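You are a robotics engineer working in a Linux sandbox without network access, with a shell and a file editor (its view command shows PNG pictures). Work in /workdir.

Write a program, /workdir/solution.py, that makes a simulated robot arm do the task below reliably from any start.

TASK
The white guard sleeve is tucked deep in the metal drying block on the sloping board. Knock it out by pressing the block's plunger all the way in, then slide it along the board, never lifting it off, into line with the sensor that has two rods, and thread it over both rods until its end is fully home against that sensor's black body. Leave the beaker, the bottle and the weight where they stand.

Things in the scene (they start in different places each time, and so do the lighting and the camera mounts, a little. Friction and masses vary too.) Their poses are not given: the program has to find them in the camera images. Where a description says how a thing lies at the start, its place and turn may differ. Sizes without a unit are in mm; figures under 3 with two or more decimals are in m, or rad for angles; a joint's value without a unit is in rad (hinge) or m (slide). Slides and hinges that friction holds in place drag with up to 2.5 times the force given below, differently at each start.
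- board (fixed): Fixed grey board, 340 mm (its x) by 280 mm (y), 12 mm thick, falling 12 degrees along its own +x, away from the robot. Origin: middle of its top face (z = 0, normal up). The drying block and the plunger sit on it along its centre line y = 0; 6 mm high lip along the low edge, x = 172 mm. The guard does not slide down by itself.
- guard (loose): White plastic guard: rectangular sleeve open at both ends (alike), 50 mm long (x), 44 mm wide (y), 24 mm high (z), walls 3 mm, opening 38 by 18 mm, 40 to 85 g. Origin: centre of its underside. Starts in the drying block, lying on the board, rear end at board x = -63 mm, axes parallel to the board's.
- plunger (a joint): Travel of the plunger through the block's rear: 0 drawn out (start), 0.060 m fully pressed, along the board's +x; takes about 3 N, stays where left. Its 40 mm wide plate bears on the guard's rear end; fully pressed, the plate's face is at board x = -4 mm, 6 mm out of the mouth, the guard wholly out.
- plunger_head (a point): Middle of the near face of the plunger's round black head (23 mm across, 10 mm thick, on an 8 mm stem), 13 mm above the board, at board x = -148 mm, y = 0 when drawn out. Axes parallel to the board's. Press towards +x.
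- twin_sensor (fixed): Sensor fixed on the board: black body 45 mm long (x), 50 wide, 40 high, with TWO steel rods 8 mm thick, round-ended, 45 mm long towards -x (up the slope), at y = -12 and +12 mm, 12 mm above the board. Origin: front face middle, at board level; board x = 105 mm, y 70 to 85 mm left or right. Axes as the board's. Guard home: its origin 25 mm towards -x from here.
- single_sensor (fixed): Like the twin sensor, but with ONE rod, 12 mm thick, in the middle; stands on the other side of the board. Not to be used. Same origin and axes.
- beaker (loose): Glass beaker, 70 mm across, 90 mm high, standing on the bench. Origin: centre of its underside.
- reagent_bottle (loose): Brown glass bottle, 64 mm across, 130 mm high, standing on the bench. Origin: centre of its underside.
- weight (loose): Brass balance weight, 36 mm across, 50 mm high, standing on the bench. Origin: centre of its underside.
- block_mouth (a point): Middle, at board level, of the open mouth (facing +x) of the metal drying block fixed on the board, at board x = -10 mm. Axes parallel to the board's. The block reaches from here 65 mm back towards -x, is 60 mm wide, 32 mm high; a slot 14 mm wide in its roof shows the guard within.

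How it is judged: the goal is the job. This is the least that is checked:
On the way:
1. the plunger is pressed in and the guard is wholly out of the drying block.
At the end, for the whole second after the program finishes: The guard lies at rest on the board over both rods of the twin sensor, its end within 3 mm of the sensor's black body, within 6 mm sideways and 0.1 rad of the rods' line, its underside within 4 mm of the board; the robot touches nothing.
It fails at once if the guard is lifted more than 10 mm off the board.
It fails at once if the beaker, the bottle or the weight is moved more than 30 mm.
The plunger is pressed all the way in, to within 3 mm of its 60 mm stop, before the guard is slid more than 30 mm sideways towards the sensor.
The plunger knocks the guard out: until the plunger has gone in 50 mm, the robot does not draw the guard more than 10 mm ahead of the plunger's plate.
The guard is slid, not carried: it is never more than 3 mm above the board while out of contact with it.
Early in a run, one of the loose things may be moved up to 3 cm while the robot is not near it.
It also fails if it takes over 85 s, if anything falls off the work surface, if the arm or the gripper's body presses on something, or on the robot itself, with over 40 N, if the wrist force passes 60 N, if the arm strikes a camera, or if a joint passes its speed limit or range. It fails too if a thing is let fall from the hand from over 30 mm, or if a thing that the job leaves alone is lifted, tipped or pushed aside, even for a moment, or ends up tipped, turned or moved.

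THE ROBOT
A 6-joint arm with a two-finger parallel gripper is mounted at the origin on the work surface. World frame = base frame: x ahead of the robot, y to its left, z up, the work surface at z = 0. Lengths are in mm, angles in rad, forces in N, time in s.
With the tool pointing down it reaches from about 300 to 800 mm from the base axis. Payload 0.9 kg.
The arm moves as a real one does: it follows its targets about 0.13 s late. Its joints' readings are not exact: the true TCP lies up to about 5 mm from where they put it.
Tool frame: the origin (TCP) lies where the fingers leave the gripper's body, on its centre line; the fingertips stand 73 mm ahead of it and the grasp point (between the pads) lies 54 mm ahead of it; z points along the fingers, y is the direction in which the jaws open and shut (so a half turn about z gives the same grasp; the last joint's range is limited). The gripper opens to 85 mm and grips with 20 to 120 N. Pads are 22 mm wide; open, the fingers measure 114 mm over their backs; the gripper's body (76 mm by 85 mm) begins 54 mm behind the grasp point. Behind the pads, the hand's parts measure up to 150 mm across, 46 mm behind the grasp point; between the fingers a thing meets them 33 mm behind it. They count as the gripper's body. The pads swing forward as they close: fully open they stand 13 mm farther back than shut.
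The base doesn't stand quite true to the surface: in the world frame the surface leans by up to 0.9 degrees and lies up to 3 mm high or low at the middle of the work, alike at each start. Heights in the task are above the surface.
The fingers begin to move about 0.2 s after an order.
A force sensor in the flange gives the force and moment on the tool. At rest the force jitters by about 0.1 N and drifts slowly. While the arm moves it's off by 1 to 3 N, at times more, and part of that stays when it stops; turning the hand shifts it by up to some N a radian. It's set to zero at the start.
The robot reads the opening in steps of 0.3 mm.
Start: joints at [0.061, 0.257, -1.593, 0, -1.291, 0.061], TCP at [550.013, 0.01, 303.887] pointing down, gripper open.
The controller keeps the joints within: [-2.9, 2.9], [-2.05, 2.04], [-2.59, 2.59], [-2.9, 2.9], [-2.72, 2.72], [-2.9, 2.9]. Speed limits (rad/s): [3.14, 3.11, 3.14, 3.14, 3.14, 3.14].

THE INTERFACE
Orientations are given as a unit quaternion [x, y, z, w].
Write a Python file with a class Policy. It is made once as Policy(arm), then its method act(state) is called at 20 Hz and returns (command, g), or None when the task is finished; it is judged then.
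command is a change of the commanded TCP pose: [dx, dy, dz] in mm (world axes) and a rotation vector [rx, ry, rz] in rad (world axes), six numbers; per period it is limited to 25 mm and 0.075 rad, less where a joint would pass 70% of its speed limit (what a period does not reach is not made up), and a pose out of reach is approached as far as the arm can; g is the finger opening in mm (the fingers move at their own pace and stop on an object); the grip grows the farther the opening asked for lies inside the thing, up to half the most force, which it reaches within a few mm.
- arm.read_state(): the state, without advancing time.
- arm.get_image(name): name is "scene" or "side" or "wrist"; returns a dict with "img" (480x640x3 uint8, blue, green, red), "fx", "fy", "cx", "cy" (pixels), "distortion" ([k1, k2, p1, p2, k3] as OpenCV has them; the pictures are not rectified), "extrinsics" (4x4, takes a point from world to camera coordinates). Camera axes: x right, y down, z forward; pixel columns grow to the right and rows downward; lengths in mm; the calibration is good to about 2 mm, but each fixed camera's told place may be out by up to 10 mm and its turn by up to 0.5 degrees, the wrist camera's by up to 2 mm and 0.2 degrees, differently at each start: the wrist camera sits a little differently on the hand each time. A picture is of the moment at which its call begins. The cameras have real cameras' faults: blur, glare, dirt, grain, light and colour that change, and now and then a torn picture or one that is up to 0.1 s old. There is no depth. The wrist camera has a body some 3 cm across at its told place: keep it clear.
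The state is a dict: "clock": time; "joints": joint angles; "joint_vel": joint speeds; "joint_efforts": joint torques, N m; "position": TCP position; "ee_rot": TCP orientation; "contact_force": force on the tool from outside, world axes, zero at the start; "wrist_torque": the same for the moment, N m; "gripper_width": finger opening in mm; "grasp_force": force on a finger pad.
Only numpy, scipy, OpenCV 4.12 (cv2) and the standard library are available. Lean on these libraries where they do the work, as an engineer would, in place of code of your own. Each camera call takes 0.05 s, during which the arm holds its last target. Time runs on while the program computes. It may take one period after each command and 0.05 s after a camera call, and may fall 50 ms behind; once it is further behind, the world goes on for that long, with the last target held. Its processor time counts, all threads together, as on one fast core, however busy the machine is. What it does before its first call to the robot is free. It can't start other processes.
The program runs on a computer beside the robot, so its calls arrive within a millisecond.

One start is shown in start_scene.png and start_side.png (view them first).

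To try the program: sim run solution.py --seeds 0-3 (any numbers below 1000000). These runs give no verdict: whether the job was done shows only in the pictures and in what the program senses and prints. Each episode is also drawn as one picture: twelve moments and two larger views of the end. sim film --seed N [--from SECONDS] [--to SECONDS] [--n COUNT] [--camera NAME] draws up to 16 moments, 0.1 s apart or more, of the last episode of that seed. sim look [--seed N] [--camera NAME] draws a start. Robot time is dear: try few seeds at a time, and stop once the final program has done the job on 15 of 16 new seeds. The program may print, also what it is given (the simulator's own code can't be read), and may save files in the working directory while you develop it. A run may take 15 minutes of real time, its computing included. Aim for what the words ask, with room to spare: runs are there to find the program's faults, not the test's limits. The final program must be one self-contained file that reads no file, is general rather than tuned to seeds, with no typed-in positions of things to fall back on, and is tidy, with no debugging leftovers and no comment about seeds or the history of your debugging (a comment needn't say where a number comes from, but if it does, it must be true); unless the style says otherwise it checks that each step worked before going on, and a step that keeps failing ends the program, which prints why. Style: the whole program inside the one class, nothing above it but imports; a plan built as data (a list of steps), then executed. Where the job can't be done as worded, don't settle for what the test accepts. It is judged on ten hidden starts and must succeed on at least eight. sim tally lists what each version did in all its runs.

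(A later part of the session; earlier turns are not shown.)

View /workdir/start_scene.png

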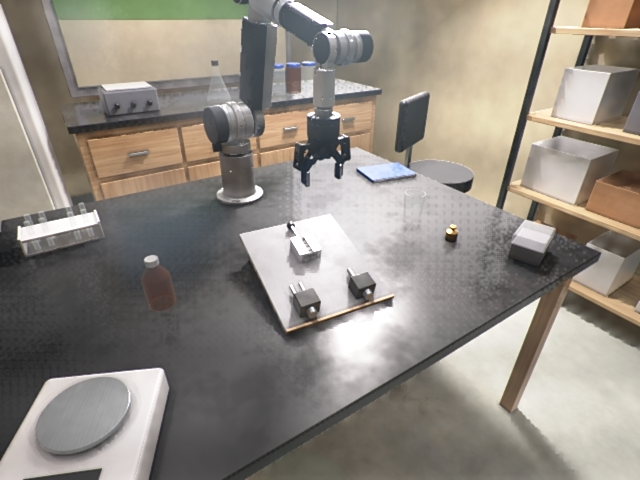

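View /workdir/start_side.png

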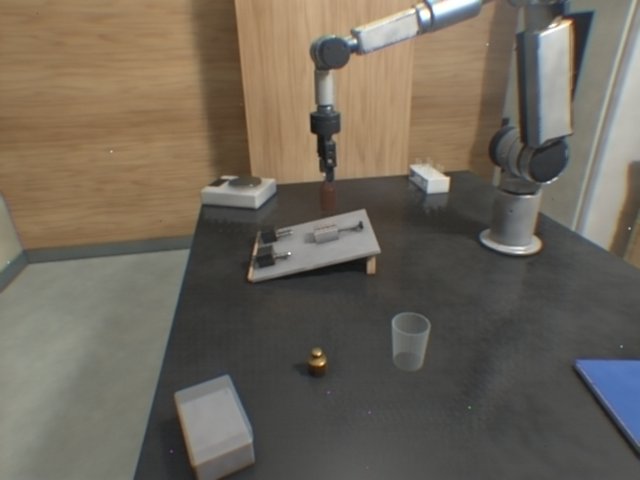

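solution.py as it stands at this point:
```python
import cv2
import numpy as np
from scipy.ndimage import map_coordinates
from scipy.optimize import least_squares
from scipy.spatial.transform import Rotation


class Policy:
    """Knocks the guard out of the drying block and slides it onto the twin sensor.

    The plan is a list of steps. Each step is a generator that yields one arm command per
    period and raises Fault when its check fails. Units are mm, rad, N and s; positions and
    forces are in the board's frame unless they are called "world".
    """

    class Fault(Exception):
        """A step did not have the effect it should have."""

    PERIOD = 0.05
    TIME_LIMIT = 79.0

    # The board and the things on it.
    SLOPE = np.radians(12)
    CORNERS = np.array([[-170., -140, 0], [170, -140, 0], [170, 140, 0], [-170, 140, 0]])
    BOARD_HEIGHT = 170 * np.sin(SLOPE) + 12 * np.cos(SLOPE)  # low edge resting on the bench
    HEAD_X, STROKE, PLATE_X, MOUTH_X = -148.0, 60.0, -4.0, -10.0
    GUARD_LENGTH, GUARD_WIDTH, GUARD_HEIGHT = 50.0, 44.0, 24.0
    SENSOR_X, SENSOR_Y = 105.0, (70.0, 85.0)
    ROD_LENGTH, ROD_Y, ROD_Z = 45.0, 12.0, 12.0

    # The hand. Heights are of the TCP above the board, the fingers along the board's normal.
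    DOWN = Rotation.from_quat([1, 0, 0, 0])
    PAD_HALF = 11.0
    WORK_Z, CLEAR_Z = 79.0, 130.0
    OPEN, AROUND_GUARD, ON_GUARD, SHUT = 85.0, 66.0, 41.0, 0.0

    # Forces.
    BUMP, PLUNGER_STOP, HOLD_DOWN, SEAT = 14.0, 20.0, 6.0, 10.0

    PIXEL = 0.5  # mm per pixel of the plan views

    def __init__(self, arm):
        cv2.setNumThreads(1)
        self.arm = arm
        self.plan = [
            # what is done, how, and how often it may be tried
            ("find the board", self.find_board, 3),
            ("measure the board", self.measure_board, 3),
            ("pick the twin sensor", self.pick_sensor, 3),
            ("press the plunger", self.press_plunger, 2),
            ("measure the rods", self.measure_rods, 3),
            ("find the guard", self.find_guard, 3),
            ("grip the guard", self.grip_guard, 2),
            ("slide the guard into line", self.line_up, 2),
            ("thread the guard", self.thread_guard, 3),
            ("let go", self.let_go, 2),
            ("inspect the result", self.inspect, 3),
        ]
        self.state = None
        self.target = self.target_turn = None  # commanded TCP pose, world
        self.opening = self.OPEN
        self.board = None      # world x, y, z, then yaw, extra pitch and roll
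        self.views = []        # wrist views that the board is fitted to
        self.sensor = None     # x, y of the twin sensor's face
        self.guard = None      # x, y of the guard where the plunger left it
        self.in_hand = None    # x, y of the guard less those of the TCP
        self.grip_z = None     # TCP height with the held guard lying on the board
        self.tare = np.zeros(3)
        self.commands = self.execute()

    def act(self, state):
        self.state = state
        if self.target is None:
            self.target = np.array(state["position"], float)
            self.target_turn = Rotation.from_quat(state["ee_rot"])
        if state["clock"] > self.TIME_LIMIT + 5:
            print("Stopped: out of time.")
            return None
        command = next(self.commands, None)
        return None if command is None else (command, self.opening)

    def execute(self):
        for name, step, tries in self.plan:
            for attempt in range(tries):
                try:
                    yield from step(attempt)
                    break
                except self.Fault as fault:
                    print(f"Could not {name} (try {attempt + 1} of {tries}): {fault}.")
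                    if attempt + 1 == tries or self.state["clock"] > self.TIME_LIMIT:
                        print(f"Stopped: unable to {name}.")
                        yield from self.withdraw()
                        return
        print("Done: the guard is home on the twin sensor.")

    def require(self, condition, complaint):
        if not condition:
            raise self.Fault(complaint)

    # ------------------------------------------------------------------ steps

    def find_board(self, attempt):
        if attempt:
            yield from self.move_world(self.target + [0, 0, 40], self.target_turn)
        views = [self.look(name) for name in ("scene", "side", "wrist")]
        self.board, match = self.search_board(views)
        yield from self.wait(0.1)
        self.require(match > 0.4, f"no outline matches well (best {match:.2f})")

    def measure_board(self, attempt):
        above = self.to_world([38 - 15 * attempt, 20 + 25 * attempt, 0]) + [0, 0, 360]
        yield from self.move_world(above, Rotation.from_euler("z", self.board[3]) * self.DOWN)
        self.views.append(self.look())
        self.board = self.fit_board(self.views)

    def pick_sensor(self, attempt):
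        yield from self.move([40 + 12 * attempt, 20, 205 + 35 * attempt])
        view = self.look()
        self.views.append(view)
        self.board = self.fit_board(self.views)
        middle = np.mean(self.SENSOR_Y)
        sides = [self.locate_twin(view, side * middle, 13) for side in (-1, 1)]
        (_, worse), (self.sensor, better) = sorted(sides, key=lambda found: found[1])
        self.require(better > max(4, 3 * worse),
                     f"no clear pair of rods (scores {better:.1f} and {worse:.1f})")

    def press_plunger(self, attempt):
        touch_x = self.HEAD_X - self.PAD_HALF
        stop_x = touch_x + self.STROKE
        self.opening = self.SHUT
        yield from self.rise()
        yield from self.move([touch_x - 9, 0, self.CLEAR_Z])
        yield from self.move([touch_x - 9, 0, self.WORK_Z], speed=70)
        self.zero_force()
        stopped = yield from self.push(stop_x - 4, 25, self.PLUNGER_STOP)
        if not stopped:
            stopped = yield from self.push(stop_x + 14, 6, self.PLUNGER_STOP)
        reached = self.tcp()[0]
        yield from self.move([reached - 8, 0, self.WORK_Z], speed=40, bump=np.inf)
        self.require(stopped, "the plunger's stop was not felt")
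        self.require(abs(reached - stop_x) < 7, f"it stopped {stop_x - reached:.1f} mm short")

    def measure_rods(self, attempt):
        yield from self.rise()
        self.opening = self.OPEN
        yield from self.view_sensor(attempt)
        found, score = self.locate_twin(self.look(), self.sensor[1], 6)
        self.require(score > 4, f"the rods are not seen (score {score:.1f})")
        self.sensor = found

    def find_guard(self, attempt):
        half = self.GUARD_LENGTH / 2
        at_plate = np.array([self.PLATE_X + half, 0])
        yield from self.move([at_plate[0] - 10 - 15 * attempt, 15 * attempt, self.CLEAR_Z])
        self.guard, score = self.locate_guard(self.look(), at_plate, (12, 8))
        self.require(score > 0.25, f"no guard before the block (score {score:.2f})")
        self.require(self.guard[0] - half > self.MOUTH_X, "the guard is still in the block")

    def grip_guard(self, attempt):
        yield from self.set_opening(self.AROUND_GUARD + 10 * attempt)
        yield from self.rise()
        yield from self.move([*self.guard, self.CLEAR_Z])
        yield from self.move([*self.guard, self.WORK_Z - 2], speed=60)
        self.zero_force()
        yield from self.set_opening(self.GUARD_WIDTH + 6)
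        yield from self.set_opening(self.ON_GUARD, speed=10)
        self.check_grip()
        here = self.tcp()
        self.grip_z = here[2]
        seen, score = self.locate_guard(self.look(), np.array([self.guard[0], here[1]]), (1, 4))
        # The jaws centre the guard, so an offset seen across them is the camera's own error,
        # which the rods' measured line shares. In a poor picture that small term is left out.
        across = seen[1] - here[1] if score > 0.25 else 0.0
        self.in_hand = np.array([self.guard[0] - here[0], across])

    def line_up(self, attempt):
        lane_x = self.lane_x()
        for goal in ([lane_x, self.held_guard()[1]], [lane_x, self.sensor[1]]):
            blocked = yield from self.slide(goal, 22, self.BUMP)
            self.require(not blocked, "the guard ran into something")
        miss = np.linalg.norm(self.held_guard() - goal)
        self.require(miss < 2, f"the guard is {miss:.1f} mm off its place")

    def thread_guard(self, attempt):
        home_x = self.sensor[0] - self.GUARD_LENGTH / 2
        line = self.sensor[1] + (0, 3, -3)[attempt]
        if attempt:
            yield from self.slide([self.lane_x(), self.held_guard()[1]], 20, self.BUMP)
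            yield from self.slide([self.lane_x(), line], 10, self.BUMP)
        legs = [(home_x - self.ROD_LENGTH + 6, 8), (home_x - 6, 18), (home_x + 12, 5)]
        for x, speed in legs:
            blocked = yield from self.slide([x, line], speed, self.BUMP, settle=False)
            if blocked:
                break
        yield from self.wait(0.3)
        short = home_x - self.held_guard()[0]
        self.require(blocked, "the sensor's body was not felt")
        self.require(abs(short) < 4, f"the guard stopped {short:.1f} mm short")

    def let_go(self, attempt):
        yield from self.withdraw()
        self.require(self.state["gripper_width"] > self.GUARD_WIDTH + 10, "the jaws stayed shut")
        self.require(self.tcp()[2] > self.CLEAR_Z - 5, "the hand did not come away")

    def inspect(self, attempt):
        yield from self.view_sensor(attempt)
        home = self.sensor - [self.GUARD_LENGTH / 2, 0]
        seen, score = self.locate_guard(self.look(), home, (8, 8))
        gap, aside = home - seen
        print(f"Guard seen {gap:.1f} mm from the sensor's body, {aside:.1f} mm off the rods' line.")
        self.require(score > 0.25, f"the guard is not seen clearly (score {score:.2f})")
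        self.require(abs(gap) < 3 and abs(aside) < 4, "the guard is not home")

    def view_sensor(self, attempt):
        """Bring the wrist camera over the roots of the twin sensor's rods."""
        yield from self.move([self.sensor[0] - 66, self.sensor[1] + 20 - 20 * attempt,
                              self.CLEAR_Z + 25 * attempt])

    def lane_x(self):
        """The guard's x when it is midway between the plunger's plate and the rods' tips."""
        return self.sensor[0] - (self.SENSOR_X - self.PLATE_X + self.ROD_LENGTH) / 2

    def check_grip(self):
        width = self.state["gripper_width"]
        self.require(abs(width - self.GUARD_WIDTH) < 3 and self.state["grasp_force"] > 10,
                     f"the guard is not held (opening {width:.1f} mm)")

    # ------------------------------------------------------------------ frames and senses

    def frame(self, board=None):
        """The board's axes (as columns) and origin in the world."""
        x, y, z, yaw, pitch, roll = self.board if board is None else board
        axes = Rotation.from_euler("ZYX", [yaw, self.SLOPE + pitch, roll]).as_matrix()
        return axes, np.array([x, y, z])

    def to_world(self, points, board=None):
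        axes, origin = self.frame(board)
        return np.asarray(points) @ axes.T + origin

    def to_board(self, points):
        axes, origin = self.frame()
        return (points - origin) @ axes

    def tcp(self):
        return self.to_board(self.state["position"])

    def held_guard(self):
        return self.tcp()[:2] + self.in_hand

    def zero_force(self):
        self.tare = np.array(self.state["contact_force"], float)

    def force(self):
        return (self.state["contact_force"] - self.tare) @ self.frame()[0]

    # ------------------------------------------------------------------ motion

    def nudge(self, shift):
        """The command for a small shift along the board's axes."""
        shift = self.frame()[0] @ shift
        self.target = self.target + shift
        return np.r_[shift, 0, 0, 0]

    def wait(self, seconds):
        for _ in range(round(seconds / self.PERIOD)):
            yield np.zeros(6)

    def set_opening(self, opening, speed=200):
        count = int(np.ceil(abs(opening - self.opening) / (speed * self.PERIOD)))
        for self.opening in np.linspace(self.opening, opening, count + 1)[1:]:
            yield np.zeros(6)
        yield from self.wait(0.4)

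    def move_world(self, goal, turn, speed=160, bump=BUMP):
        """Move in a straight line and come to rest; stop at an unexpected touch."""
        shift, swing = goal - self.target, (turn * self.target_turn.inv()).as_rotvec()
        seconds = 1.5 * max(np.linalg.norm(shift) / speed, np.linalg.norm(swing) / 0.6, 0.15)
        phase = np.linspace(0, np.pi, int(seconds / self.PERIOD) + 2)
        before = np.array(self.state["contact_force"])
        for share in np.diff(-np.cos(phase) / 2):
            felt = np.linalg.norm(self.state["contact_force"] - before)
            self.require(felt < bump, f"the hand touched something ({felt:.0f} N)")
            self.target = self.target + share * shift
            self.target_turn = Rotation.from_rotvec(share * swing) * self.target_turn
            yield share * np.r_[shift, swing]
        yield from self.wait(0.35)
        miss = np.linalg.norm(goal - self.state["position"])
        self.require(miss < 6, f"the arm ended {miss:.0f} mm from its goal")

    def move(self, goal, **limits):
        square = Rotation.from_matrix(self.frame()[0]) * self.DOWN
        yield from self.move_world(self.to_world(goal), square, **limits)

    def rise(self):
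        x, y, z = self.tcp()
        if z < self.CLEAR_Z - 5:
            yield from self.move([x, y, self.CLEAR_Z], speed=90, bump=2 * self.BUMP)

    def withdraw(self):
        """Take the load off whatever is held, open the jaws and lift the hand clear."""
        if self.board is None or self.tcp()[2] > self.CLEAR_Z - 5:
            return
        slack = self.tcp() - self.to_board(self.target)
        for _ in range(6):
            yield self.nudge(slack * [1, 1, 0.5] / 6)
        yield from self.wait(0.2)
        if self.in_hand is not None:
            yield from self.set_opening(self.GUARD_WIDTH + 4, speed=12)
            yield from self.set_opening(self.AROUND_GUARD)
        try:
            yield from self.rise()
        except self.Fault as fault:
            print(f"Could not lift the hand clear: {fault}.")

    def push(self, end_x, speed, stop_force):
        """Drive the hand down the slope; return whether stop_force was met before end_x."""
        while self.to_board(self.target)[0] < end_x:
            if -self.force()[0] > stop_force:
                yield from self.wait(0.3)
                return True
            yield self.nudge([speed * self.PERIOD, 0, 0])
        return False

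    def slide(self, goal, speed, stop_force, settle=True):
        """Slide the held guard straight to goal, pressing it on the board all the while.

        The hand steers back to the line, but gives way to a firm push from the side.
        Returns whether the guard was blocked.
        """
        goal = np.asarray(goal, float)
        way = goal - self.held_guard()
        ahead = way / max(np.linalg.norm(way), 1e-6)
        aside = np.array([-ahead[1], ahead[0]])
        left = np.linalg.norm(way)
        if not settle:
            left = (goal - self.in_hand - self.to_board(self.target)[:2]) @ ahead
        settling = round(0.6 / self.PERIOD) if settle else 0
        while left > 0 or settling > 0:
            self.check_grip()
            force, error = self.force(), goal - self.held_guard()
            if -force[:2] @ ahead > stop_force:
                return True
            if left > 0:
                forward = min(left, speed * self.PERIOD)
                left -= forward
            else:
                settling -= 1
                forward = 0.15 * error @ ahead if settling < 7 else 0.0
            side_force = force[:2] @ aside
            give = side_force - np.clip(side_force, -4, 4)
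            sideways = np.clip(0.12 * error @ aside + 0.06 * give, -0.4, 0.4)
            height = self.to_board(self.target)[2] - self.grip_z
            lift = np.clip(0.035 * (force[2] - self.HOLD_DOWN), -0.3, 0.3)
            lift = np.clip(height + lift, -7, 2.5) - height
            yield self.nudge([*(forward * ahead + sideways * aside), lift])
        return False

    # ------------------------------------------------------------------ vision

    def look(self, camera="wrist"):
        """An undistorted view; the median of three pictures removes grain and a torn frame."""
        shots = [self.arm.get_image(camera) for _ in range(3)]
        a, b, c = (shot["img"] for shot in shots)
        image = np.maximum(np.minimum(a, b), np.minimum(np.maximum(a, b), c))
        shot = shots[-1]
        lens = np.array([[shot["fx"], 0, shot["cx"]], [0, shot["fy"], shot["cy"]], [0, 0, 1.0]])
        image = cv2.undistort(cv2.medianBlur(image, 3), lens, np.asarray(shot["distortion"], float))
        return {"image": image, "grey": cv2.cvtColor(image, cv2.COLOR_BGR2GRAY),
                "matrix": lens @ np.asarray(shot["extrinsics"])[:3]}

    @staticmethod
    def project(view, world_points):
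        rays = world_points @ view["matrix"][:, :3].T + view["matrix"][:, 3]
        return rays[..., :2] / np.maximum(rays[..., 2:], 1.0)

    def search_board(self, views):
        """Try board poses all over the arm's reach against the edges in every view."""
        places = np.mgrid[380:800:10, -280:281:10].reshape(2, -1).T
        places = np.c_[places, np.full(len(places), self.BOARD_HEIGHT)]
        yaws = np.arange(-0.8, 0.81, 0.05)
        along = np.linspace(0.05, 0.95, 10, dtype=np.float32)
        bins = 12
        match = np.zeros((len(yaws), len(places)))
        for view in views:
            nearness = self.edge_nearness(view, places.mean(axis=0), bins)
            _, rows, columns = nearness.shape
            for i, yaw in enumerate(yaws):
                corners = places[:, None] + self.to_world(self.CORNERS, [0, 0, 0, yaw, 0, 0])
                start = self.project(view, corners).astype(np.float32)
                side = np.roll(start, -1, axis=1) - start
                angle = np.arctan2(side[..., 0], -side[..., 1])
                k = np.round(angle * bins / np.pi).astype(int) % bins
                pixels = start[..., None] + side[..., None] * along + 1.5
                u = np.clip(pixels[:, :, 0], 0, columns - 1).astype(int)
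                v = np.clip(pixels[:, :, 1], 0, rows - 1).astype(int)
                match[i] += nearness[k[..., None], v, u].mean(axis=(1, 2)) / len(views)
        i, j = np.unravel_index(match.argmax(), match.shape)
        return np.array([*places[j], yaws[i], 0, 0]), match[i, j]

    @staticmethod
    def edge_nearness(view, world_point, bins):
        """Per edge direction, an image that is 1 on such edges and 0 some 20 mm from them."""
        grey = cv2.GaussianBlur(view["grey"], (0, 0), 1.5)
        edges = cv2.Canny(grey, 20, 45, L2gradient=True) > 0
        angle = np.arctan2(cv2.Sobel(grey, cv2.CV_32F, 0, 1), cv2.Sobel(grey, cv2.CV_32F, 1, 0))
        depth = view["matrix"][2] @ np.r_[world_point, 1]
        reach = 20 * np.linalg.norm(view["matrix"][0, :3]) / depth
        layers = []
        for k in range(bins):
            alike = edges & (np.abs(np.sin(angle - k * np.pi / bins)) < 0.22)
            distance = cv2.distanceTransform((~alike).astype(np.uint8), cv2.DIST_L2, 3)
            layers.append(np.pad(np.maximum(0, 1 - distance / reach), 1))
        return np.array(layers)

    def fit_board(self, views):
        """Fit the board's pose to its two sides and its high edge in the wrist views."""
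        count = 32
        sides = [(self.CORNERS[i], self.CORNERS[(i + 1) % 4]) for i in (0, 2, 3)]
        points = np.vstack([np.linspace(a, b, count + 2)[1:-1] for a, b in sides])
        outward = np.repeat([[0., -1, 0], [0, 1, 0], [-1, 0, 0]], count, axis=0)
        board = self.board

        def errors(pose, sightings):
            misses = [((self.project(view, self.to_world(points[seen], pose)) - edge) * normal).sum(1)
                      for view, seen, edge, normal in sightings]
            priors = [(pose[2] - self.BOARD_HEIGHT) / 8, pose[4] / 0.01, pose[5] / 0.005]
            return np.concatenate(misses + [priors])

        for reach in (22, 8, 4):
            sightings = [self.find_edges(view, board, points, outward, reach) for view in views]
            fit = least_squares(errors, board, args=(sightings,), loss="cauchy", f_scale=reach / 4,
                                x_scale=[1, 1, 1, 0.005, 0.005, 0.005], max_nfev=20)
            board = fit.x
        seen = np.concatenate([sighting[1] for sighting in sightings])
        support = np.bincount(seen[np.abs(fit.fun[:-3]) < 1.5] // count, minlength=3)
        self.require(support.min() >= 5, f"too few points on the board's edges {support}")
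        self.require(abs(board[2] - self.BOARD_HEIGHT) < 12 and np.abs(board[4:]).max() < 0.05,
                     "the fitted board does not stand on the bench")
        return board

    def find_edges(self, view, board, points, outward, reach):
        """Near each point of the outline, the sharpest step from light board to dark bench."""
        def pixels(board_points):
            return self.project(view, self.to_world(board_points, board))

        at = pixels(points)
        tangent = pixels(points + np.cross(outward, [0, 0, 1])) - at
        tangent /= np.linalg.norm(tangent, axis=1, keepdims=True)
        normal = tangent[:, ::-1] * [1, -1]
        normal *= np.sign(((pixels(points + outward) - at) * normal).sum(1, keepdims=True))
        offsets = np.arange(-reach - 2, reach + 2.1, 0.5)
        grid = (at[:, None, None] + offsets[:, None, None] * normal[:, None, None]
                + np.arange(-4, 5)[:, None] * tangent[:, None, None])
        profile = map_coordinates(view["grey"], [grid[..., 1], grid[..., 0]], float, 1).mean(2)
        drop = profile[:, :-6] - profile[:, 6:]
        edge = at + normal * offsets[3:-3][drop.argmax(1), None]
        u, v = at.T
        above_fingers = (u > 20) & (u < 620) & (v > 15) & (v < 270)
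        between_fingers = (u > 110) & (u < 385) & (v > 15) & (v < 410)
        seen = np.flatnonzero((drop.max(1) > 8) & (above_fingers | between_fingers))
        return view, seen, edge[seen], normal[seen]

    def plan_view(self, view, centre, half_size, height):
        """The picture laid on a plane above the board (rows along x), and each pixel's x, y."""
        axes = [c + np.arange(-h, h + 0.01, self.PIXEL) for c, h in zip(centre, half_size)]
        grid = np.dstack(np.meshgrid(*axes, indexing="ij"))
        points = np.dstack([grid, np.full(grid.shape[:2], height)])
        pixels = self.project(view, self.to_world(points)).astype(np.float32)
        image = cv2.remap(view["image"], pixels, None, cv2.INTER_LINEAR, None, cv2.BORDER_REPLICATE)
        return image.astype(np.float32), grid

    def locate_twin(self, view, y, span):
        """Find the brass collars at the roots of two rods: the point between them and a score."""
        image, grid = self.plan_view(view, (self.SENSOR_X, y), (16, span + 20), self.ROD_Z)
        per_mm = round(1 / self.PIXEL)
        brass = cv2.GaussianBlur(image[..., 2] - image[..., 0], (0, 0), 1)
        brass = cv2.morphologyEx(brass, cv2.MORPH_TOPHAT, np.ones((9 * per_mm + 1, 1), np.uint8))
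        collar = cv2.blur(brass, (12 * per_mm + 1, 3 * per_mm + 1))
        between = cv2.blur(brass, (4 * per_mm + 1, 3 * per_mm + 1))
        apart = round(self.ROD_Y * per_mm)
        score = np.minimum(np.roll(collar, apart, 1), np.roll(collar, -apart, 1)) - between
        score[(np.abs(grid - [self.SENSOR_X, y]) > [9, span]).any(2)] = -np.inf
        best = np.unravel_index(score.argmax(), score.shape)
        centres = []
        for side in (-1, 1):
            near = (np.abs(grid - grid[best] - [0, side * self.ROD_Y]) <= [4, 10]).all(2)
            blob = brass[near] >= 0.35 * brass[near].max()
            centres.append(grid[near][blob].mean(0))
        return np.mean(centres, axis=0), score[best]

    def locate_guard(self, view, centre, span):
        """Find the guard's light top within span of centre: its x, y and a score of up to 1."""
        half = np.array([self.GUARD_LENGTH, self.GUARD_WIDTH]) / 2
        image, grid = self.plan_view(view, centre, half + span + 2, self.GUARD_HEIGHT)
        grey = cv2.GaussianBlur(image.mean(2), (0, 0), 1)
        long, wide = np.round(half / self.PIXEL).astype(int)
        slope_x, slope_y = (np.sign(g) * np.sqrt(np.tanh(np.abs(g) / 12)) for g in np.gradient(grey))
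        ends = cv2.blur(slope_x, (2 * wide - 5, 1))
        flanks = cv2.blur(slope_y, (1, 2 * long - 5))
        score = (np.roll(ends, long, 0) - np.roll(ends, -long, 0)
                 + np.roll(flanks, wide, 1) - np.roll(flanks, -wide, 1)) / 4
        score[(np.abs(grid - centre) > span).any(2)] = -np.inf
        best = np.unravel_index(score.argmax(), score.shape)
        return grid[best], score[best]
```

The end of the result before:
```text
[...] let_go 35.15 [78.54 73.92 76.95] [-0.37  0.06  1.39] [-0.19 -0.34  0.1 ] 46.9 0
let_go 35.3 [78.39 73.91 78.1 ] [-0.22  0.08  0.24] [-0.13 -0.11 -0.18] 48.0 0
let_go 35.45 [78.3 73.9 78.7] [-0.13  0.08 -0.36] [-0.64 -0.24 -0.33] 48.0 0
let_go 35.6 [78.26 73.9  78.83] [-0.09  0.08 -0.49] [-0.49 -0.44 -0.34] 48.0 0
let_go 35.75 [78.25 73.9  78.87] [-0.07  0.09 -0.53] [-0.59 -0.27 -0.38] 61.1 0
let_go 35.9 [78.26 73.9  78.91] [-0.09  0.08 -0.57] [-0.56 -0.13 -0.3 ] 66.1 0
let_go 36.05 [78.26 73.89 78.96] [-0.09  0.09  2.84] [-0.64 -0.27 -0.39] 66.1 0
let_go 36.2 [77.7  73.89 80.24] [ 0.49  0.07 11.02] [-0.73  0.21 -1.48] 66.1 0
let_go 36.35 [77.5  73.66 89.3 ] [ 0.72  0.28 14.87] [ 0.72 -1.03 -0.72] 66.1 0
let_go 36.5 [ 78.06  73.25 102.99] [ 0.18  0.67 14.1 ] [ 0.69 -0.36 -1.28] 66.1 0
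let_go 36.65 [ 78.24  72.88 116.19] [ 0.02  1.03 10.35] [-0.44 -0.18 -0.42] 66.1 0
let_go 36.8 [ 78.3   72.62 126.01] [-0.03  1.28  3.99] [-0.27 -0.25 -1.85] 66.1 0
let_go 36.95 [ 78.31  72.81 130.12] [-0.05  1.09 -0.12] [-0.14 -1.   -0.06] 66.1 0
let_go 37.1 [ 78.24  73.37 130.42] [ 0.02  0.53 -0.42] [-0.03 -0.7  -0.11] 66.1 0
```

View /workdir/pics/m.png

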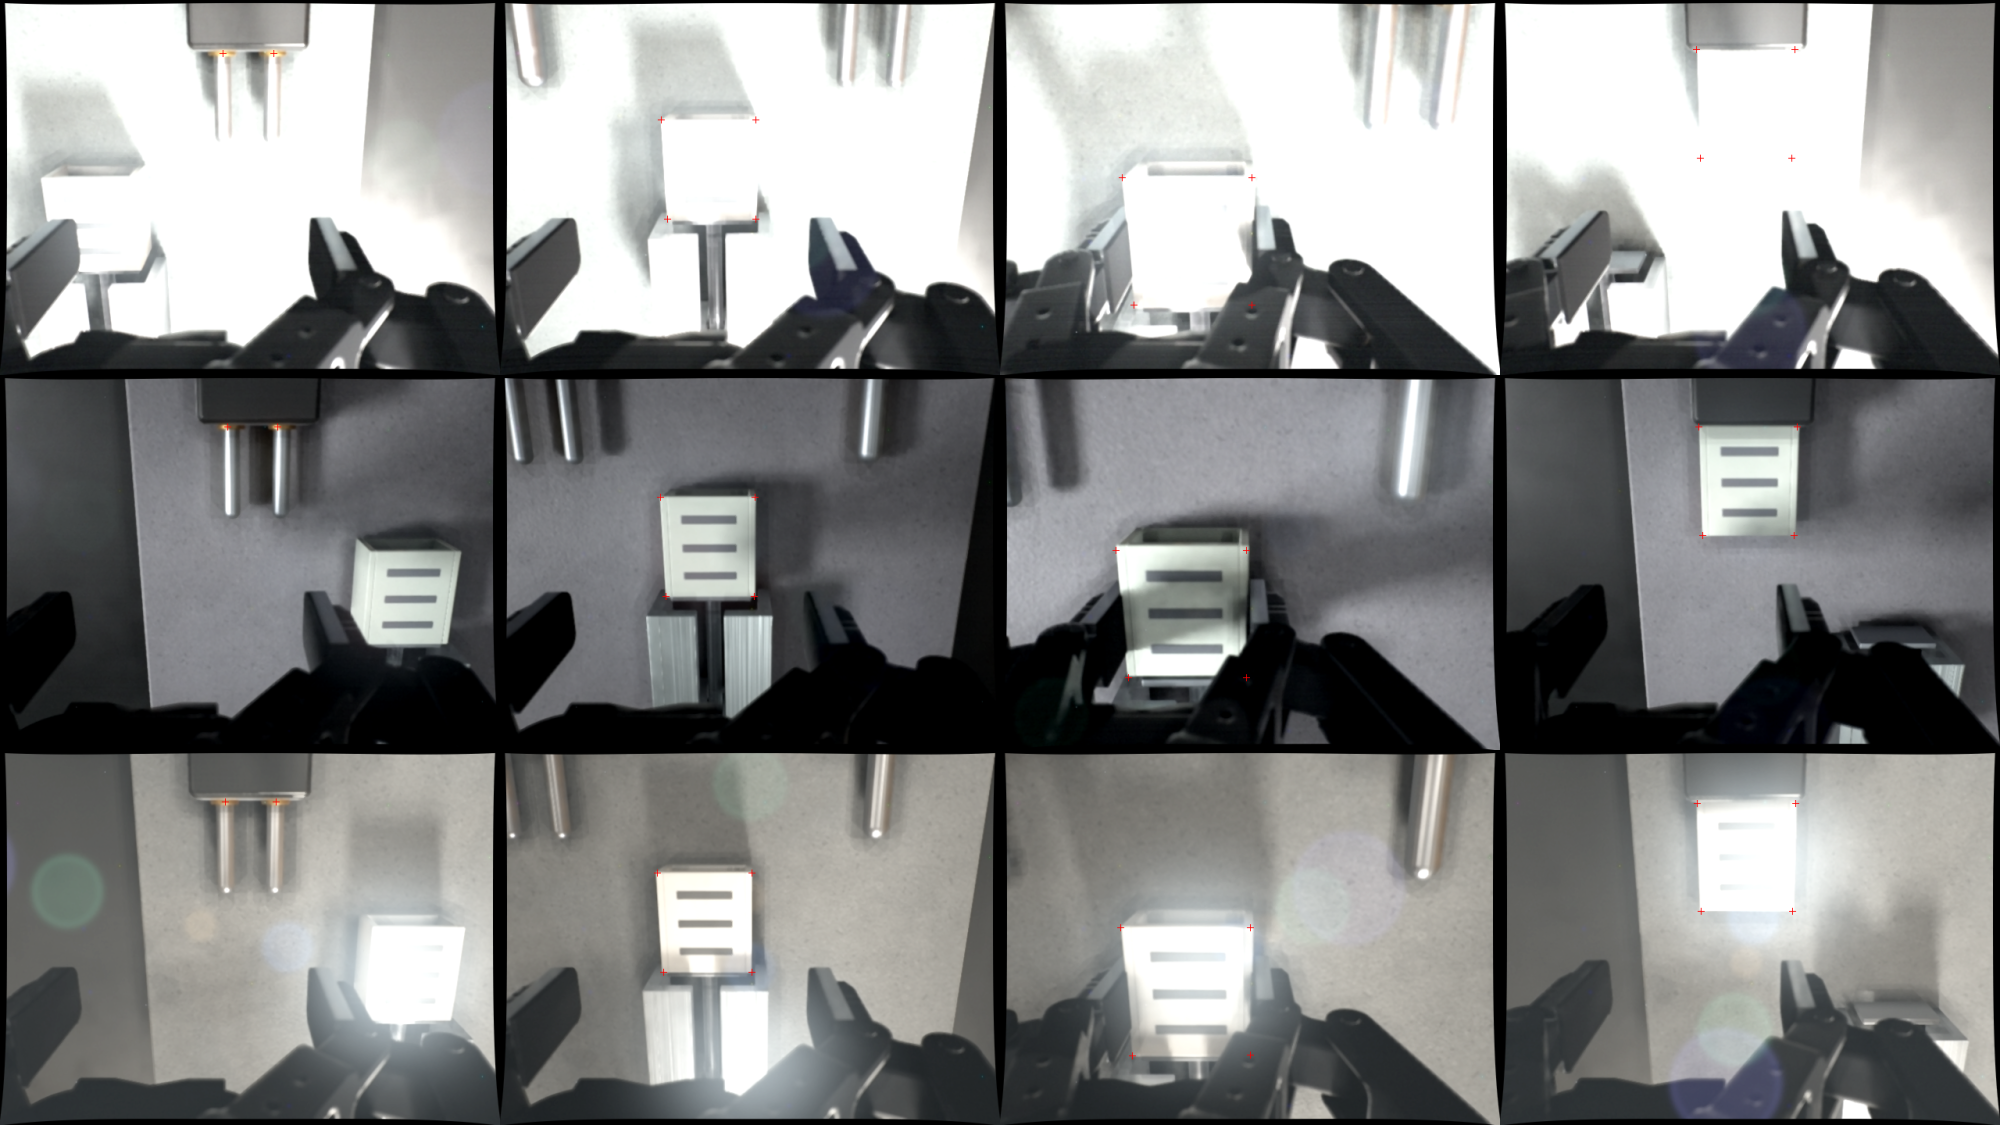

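```bash
cd /workdir; python3 - <<'E'
s=open('solution.py').read()
def r(a,b):
    global s
    assert s.count(a)==1,a
    s=s.replace(a,b)
r("    TIME_LIMIT = 79.0\n","    LAST_RETRY, DEADLINE = 70.0, 84.0\n")
r("self.TIME_LIMIT + 5","self.DEADLINE"); r("self.TIME_LIMIT","self.LAST_RETRY")
r("""    BUMP, PLUNGER_STOP, HOLD_DOWN, SEAT = 14.0, 20.0, 6.0, 10.0

    PIXEL = 0.5  # mm per pixel of the plan views
""","""    BUMP, PLUNGER_STOP, HOLD_DOWN = 14.0, 20.0, 9.0

    # Vision.
    PIXEL = 0.5                          # mm per pixel of the plan views
    RODS_SEEN, GUARD_SEEN = 4.0, 0.3     # least scores that count as a sighting
""")
r("max(4, 3 * worse)","max(self.RODS_SEEN, 3 * worse)"); r("score > 4,","score > self.RODS_SEEN,")
s=s.replace("score > 0.25","score > self.GUARD_SEEN")
r("then yaw, extra pitch and roll","yaw, and pitch beyond SLOPE")
r("x, y, z, yaw, pitch, roll =","x, y, z, yaw, pitch =")
r('"ZYX", [yaw, self.SLOPE + pitch, roll]','"ZY", [yaw, self.SLOPE + pitch]')
r("[0, 0, 0, yaw, 0, 0]","[0, 0, 0, yaw, 0]"); r("yaws[i], 0, 0]","yaws[i], 0]")
r(", pose[5] / 0.005]","]"); r("0.005, 0.005, 0.005]","0.005, 0.005]"); r("fit.fun[:-3]","fit.fun[:len(seen)]")
r("np.abs(board[4:]).max()","abs(board[4])")
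r("abs(reached - stop_x) < 7,","reached > stop_x - 3,")
r("PLATE_X, MOUTH_X = -148.0, 60.0, -4.0, -10.0","PLATE_X = -148.0, 60.0, -4.0")
r("""        half = self.GUARD_LENGTH / 2
        at_plate = np.array([self.PLATE_X + half, 0])
""","""        plate_x = self.sensor[0] - (self.SENSOR_X - self.PLATE_X)
        at_plate = np.array([plate_x + self.GUARD_LENGTH / 2, 0])
""")
r("""        self.require(self.guard[0] - half > self.MOUTH_X, "the guard is still in the block")
""","""        self.require(self.guard[0] > at_plate[0] - 3, "the guard was not knocked fully out")
""")
r("miss < 2,","miss < 2.5,")
r("""        if self.in_hand is not None:
            yield from self.set_opening(self.GUARD_WIDTH + 4""","""        if self.SHUT < self.opening < self.AROUND_GUARD:
            yield from self.set_opening(self.GUARD_WIDTH + 4""")
r("""        The hand steers back to the line, but gives way to a firm push from the side.
        Returns whether the guard was blocked.
""","""        The hand steers back to the line, but gives way to a firm push from the side. With
        settle, it then closes in on the goal. Returns whether the guard was blocked.
""")
r("""        left = np.linalg.norm(way)
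        if not settle:
            left = (goal - self.in_hand - self.to_board(self.target)[:2]) @ ahead
        settling = round(0.6 / self.PERIOD) if settle else 0
        while left > 0 or settling > 0:
""","""        left = (goal - self.in_hand - self.to_board(self.target)[:2]) @ ahead
        settled = 0.0
        while left > 0 or (settle and settled < 1.5):
""")
r("""                settling -= 1
                forward = 0.15 * error @ ahead if settling < 7 else 0.0
""","""                settled += self.PERIOD
                caught_up = settled > 0.27
                if caught_up and np.linalg.norm(error) < 0.6:
                    break
                forward = 0.15 * error @ ahead if caught_up else 0.0
""")
r("def slide(self, goal, speed, stop_force, settle=True)","def slide(self, goal, speed, settle=True)")
r("> stop_force:\n                return True\n            if left","> self.BUMP:\n                return True\n            if left")
r("22, self.BUMP)","22)"); r("20, self.BUMP)","20)"); r("10, self.BUMP)","10)"); r("speed, self.BUMP, settle","speed, settle")
r("def push(self, end_x, speed, stop_force)","def push(self, end_x, speed)")
r("whether stop_force was met","whether it met a hard stop"); r("> stop_force:","> self.PLUNGER_STOP:")
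r("25, self.PLUNGER_STOP)","25)"); r("6, self.PLUNGER_STOP)","6)")
open('solution.py','w').write(s)
E
mkdir -p old; mv data/r*.pkl old; cat solution.py devtail.py > dev.py; sim run dev.py --seeds 100-105 | grep -v drawn
```

```text
seed 100: ran (40.92 s, 0.62 s of it while the program computed)
  peaks (forces smoothed over 0.04 s; joint_speed as a share of its limit): {'wrist_N': 24.5, 'joint_speed': 0.16}
  printed:
    match 0.68
      twin pick_sensor [104.83 -88.57] 0.7
      twin pick_sensor [104.26  79.75] 44.3
    4.9 pick_sensor tcp [ 39.64  20.3  205.55] F [-0.68 -0.5   0.38] board [551.771, 55.725, 46.113, -0.259, 0.008]
    14.3 press_plunger tcp [-103.76   -0.46   79.59] F [ 0.08 -0.07 -0.49]
      twin measure_rods [104.36  78.33] 48.3
      guard find_guard [20.86  0.5 ] 0.98
      guard grip_guard [21.36  1.59] 0.86
    23.8 grip_guard tcp [21.1   0.59 77.94] F [-2.39 -0.29 17.11] inhand [-0.24  1.  ] 42.966 59
    29.2 line_up tcp [27.63 76.79 77.28] F [ 0.51 -1.99  8.8 ]
    35.4 thread_guard tcp [80.15 77.6  77.08] F [-15.92   1.58  11.9 ] short -0.54 dy 0.27
      guard inspect [80.36 78.33] 0.99
    Guard seen -1.0 mm from the sensor's body, 0.0 mm off the rods' line.
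    39.5 inspect tcp [ 38.9   97.82 131.48] F [-0.52 -0.17 -0.56]
    Done: the guard is home on the twin sensor.
       line_up Fmin [-3.09 -2.98  7.33] Fmax [ 0.98  1.78 17.26] dz -0.67 0.03 light 0
       thread_guard Fmin [-15.79  -2.09   8.1 ] Fmax [ 0.51  1.84 12.25] dz -0.88 -0.66 light 0
       press from -156.5 to -96.5 Fmed -5.2
    data/r5470734452.pkl
seed 101: ran (40.18 s, 0.68 s of it while the program computed)
  peaks (forces smoothed over 0.04 s; joint_speed as a share of its limit): {'wrist_N': 26.37, 'joint_speed': 0.18}
  printed:
    match 0.7
      twin pick_sensor [105.59 -73.79] 0.4
      twin pick_sensor [104.56  84.99] 31.0
    4.9 pick_sensor tcp [ 39.81  20.06 205.35] F [-0.4   0.18  0.84] board [602.602, -25.505, 46.251, 0.053, 0.012]
    14.5 press_plunger tcp [-103.89   -0.52   79.42] F [ 0.02  0.03 -0.34]
      twin measure_rods [105.11  83.1 ] 41.3
      guard find_guard [21.11  0.5 ] 0.97
      guard grip_guard [21.11  2.03] 0.79
    24.1 grip_guard tcp [21.34  0.53 77.92] F [-2.71  0.38 14.87] inhand [-0.23  1.5 ] 42.687000000000005 59
    29.0 line_up tcp [27.79 81.78 78.78] F [-0.2  -0.45 -1.44]
    34.6 thread_guard tcp [80.87 81.72 77.55] F [-16.     0.9   11.94] short -0.53 dy 0.11
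      guard inspect [80.61 82.6 ] 0.97
    Guard seen -0.5 mm from the sensor's body, 0.5 mm off the rods' line.
    38.7 inspect tcp [ 39.54 101.91 131.7 ] F [ 0.09  0.28 -0.48]
    Done: the guard is home on the twin sensor.
       line_up Fmin [-3.41 -4.45 -2.16] Fmax [ 1.42  0.46 17.36] dz -0.24 0.56 light 4
       thread_guard Fmin [-16.18  -0.96  -1.85] Fmax [-0.2   1.22 12.29] dz -0.39 0.89 light 9
       press from -157.4 to -96.2 Fmed -8.0
    data/r5470135366.pkl
seed 102: ran (21.58 s, 0.58 s of it while the program computed)
  peaks (forces smoothed over 0.04 s; joint_speed as a share of its limit): {'wrist_N': 24.1, 'joint_speed': 0.17}
  printed:
    match 0.65
      twin pick_sensor [103.69 -84.36] 0.4
      twin pick_sensor [104.03  78.64] 19.7
    4.8 pick_sensor tcp [ 39.08  20.12 205.62] F [0.27 0.12 0.23] board [578.92, 24.944, 43.573, -0.114, 0.011]
    13.9 press_plunger tcp [-105.97   -0.77   79.57] F [ 0.08  0.55 -0.46]
      twin measure_rods [104.42  77.41] 18.7
      guard find_guard [17.92 -8.  ] 0.12
    Could not find the guard (try 1 of 3): no guard before the block (score 0.12).
      guard find_guard [32.42 -7.  ] 0.12
    Could not find the guard (try 2 of 3): no guard before the block (score 0.12).
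      guard find_guard [32.42 -3.5 ] 0.19
    Could not find the guard (try 3 of 3): no guard before the block (score 0.19).
    Stopped: unable to find the guard.
       press from -159.0 to -98.6 Fmed -4.6
    data/r5456183705.pkl
seed 103: ran (21.6 s, 0.6 s of it while the program computed)
  peaks (forces smoothed over 0.04 s; joint_speed as a share of its limit): {'wrist_N': 24.53, 'joint_speed': 0.15}
  printed:
    match 0.61
      twin pick_sensor [103.81 -74.87] 30.3
      twin pick_sensor [104.82  72.92] 1.6
    5.1 pick_sensor tcp [ 38.92  20.03 205.51] F [ 0.13  0.07 -0.25] board [522.671, -145.937, 47.359, 0.201, 0.013]
    14.5 press_plunger tcp [-104.18    0.82   79.47] F [ 0.07  0.48 -0.82]
      twin measure_rods [103.69 -74.2 ] 41.6
      guard find_guard [17.69  8.  ] 0.17
    Could not find the guard (try 1 of 3): no guard before the block (score 0.17).
      guard find_guard [18.19  8.  ] 0.19
    Could not find the guard (try 2 of 3): no guard before the block (score 0.19).
      guard find_guard [18.19  5.  ] 0.17
    Could not find the guard (try 3 of 3): no guard before the block (score 0.17).
    Stopped: unable to find the guard.
       press from -156.5 to -97.0 Fmed -4.1
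    data/r5456450231.pkl
seed 104: ran (39.76 s, 0.56 s of it while the program computed)
  peaks (forces smoothed over 0.04 s; joint_speed as a share of its limit): {'wrist_N': 26.11, 'joint_speed': 0.17}
  printed:
    match 0.68
      twin pick_sensor [103.93 -75.49] 30.8
      twin pick_sensor [104.63  79.49] 0.5
    4.7 pick_sensor tcp [ 39.83  20.13 205.18] F [-0.34 -0.55  0.12] board [577.352, -11.225, 46.427, -0.212, 0.012]
    14.1 press_plunger tcp [-104.62   -0.22   79.42] F [0.6  0.43 0.33]
      twin measure_rods [103.42 -74.61] 38.8
      guard find_guard [19.92  1.  ] 0.99
      guard grip_guard [20.92  3.05] 0.87
    23.0 grip_guard tcp [20.15  1.05 77.94] F [-2.64  0.   16.74] inhand [-0.23  2.  ] 42.687000000000005 59
    28.8 line_up tcp [ 26.63 -76.25  78.56] F [-0.17  2.21  9.19]
    34.3 thread_guard tcp [ 77.97 -76.51  78.47] F [-16.1    0.24  11.68] short 0.68 dy 0.1
      guard inspect [ 78.92 -75.11] 0.97
    Guard seen -0.5 mm from the sensor's body, 0.5 mm off the rods' line.
    38.3 inspect tcp [ 37.86 -55.65 131.55] F [ 0.05 -0.09 -0.38]
    Done: the guard is home on the twin sensor.
       line_up Fmin [-3.58 -1.04  3.31] Fmax [ 1.32  4.74 16.95] dz 0.0 0.62 light 0
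       thread_guard Fmin [-16.21  -1.17   0.29] Fmax [ 0.14  2.43 12.05] dz 0.52 0.68 light 7
       press from -157.8 to -97.0 Fmed -6.9
    data/r5504675347.pkl
seed 105: ran (40.72 s, 0.62 s of it while the program computed)
  peaks (forces smoothed over 0.04 s; joint_speed as a share of its limit): {'wrist_N': 24.56, 'joint_speed': 0.17}
  printed:
    match 0.63
      twin pick_sensor [104.25 -76.84] 41.8
      twin pick_sensor [106.03  86.32] 0.7
    5.5 pick_sensor tcp [ 38.88  20.21 205.94] F [ 0.89 -0.89  1.17] board [563.36, 137.76, 45.517, 0.006, 0.013]
    14.7 press_plunger tcp [-105.24   -0.75   79.61] F [-0.58 -0.05 -0.67]
      twin measure_rods [103.64 -75.91] 45.8
      guard find_guard [20.64  0.5 ] 0.92
      guard grip_guard [21.14  0.07] 0.78
    23.6 grip_guard tcp [20.86  0.57 77.92] F [-2.25  0.39 14.96] inhand [-0.22 -0.5 ] 42.687000000000005 59
    29.3 line_up tcp [ 26.89 -74.93  78.29] F [-0.15  2.49  9.36]
    35.2 thread_guard tcp [ 79.07 -75.25  78.26] F [-15.39   1.9   11.86] short -0.21 dy 0.16
      guard inspect [ 79.14 -75.91] 0.86
    Guard seen -0.5 mm from the sensor's body, 0.0 mm off the rods' line.
    39.3 inspect tcp [ 38.12 -56.97 131.56] F [ 0.22 -0.02 -0.58]
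    Done: the guard is home on the twin sensor.
       line_up Fmin [-2.69 -1.41  3.71] Fmax [ 1.51  4.53 17.81] dz -0.0 0.37 light 0
       thread_guard Fmin [-15.5   -1.06   3.92] Fmax [ 0.26  2.72 12.34] dz 0.29 0.41 light 0
       press from -158.9 to -97.9 Fmed -4.7
    data/r5504157899.pkl
6 run
```

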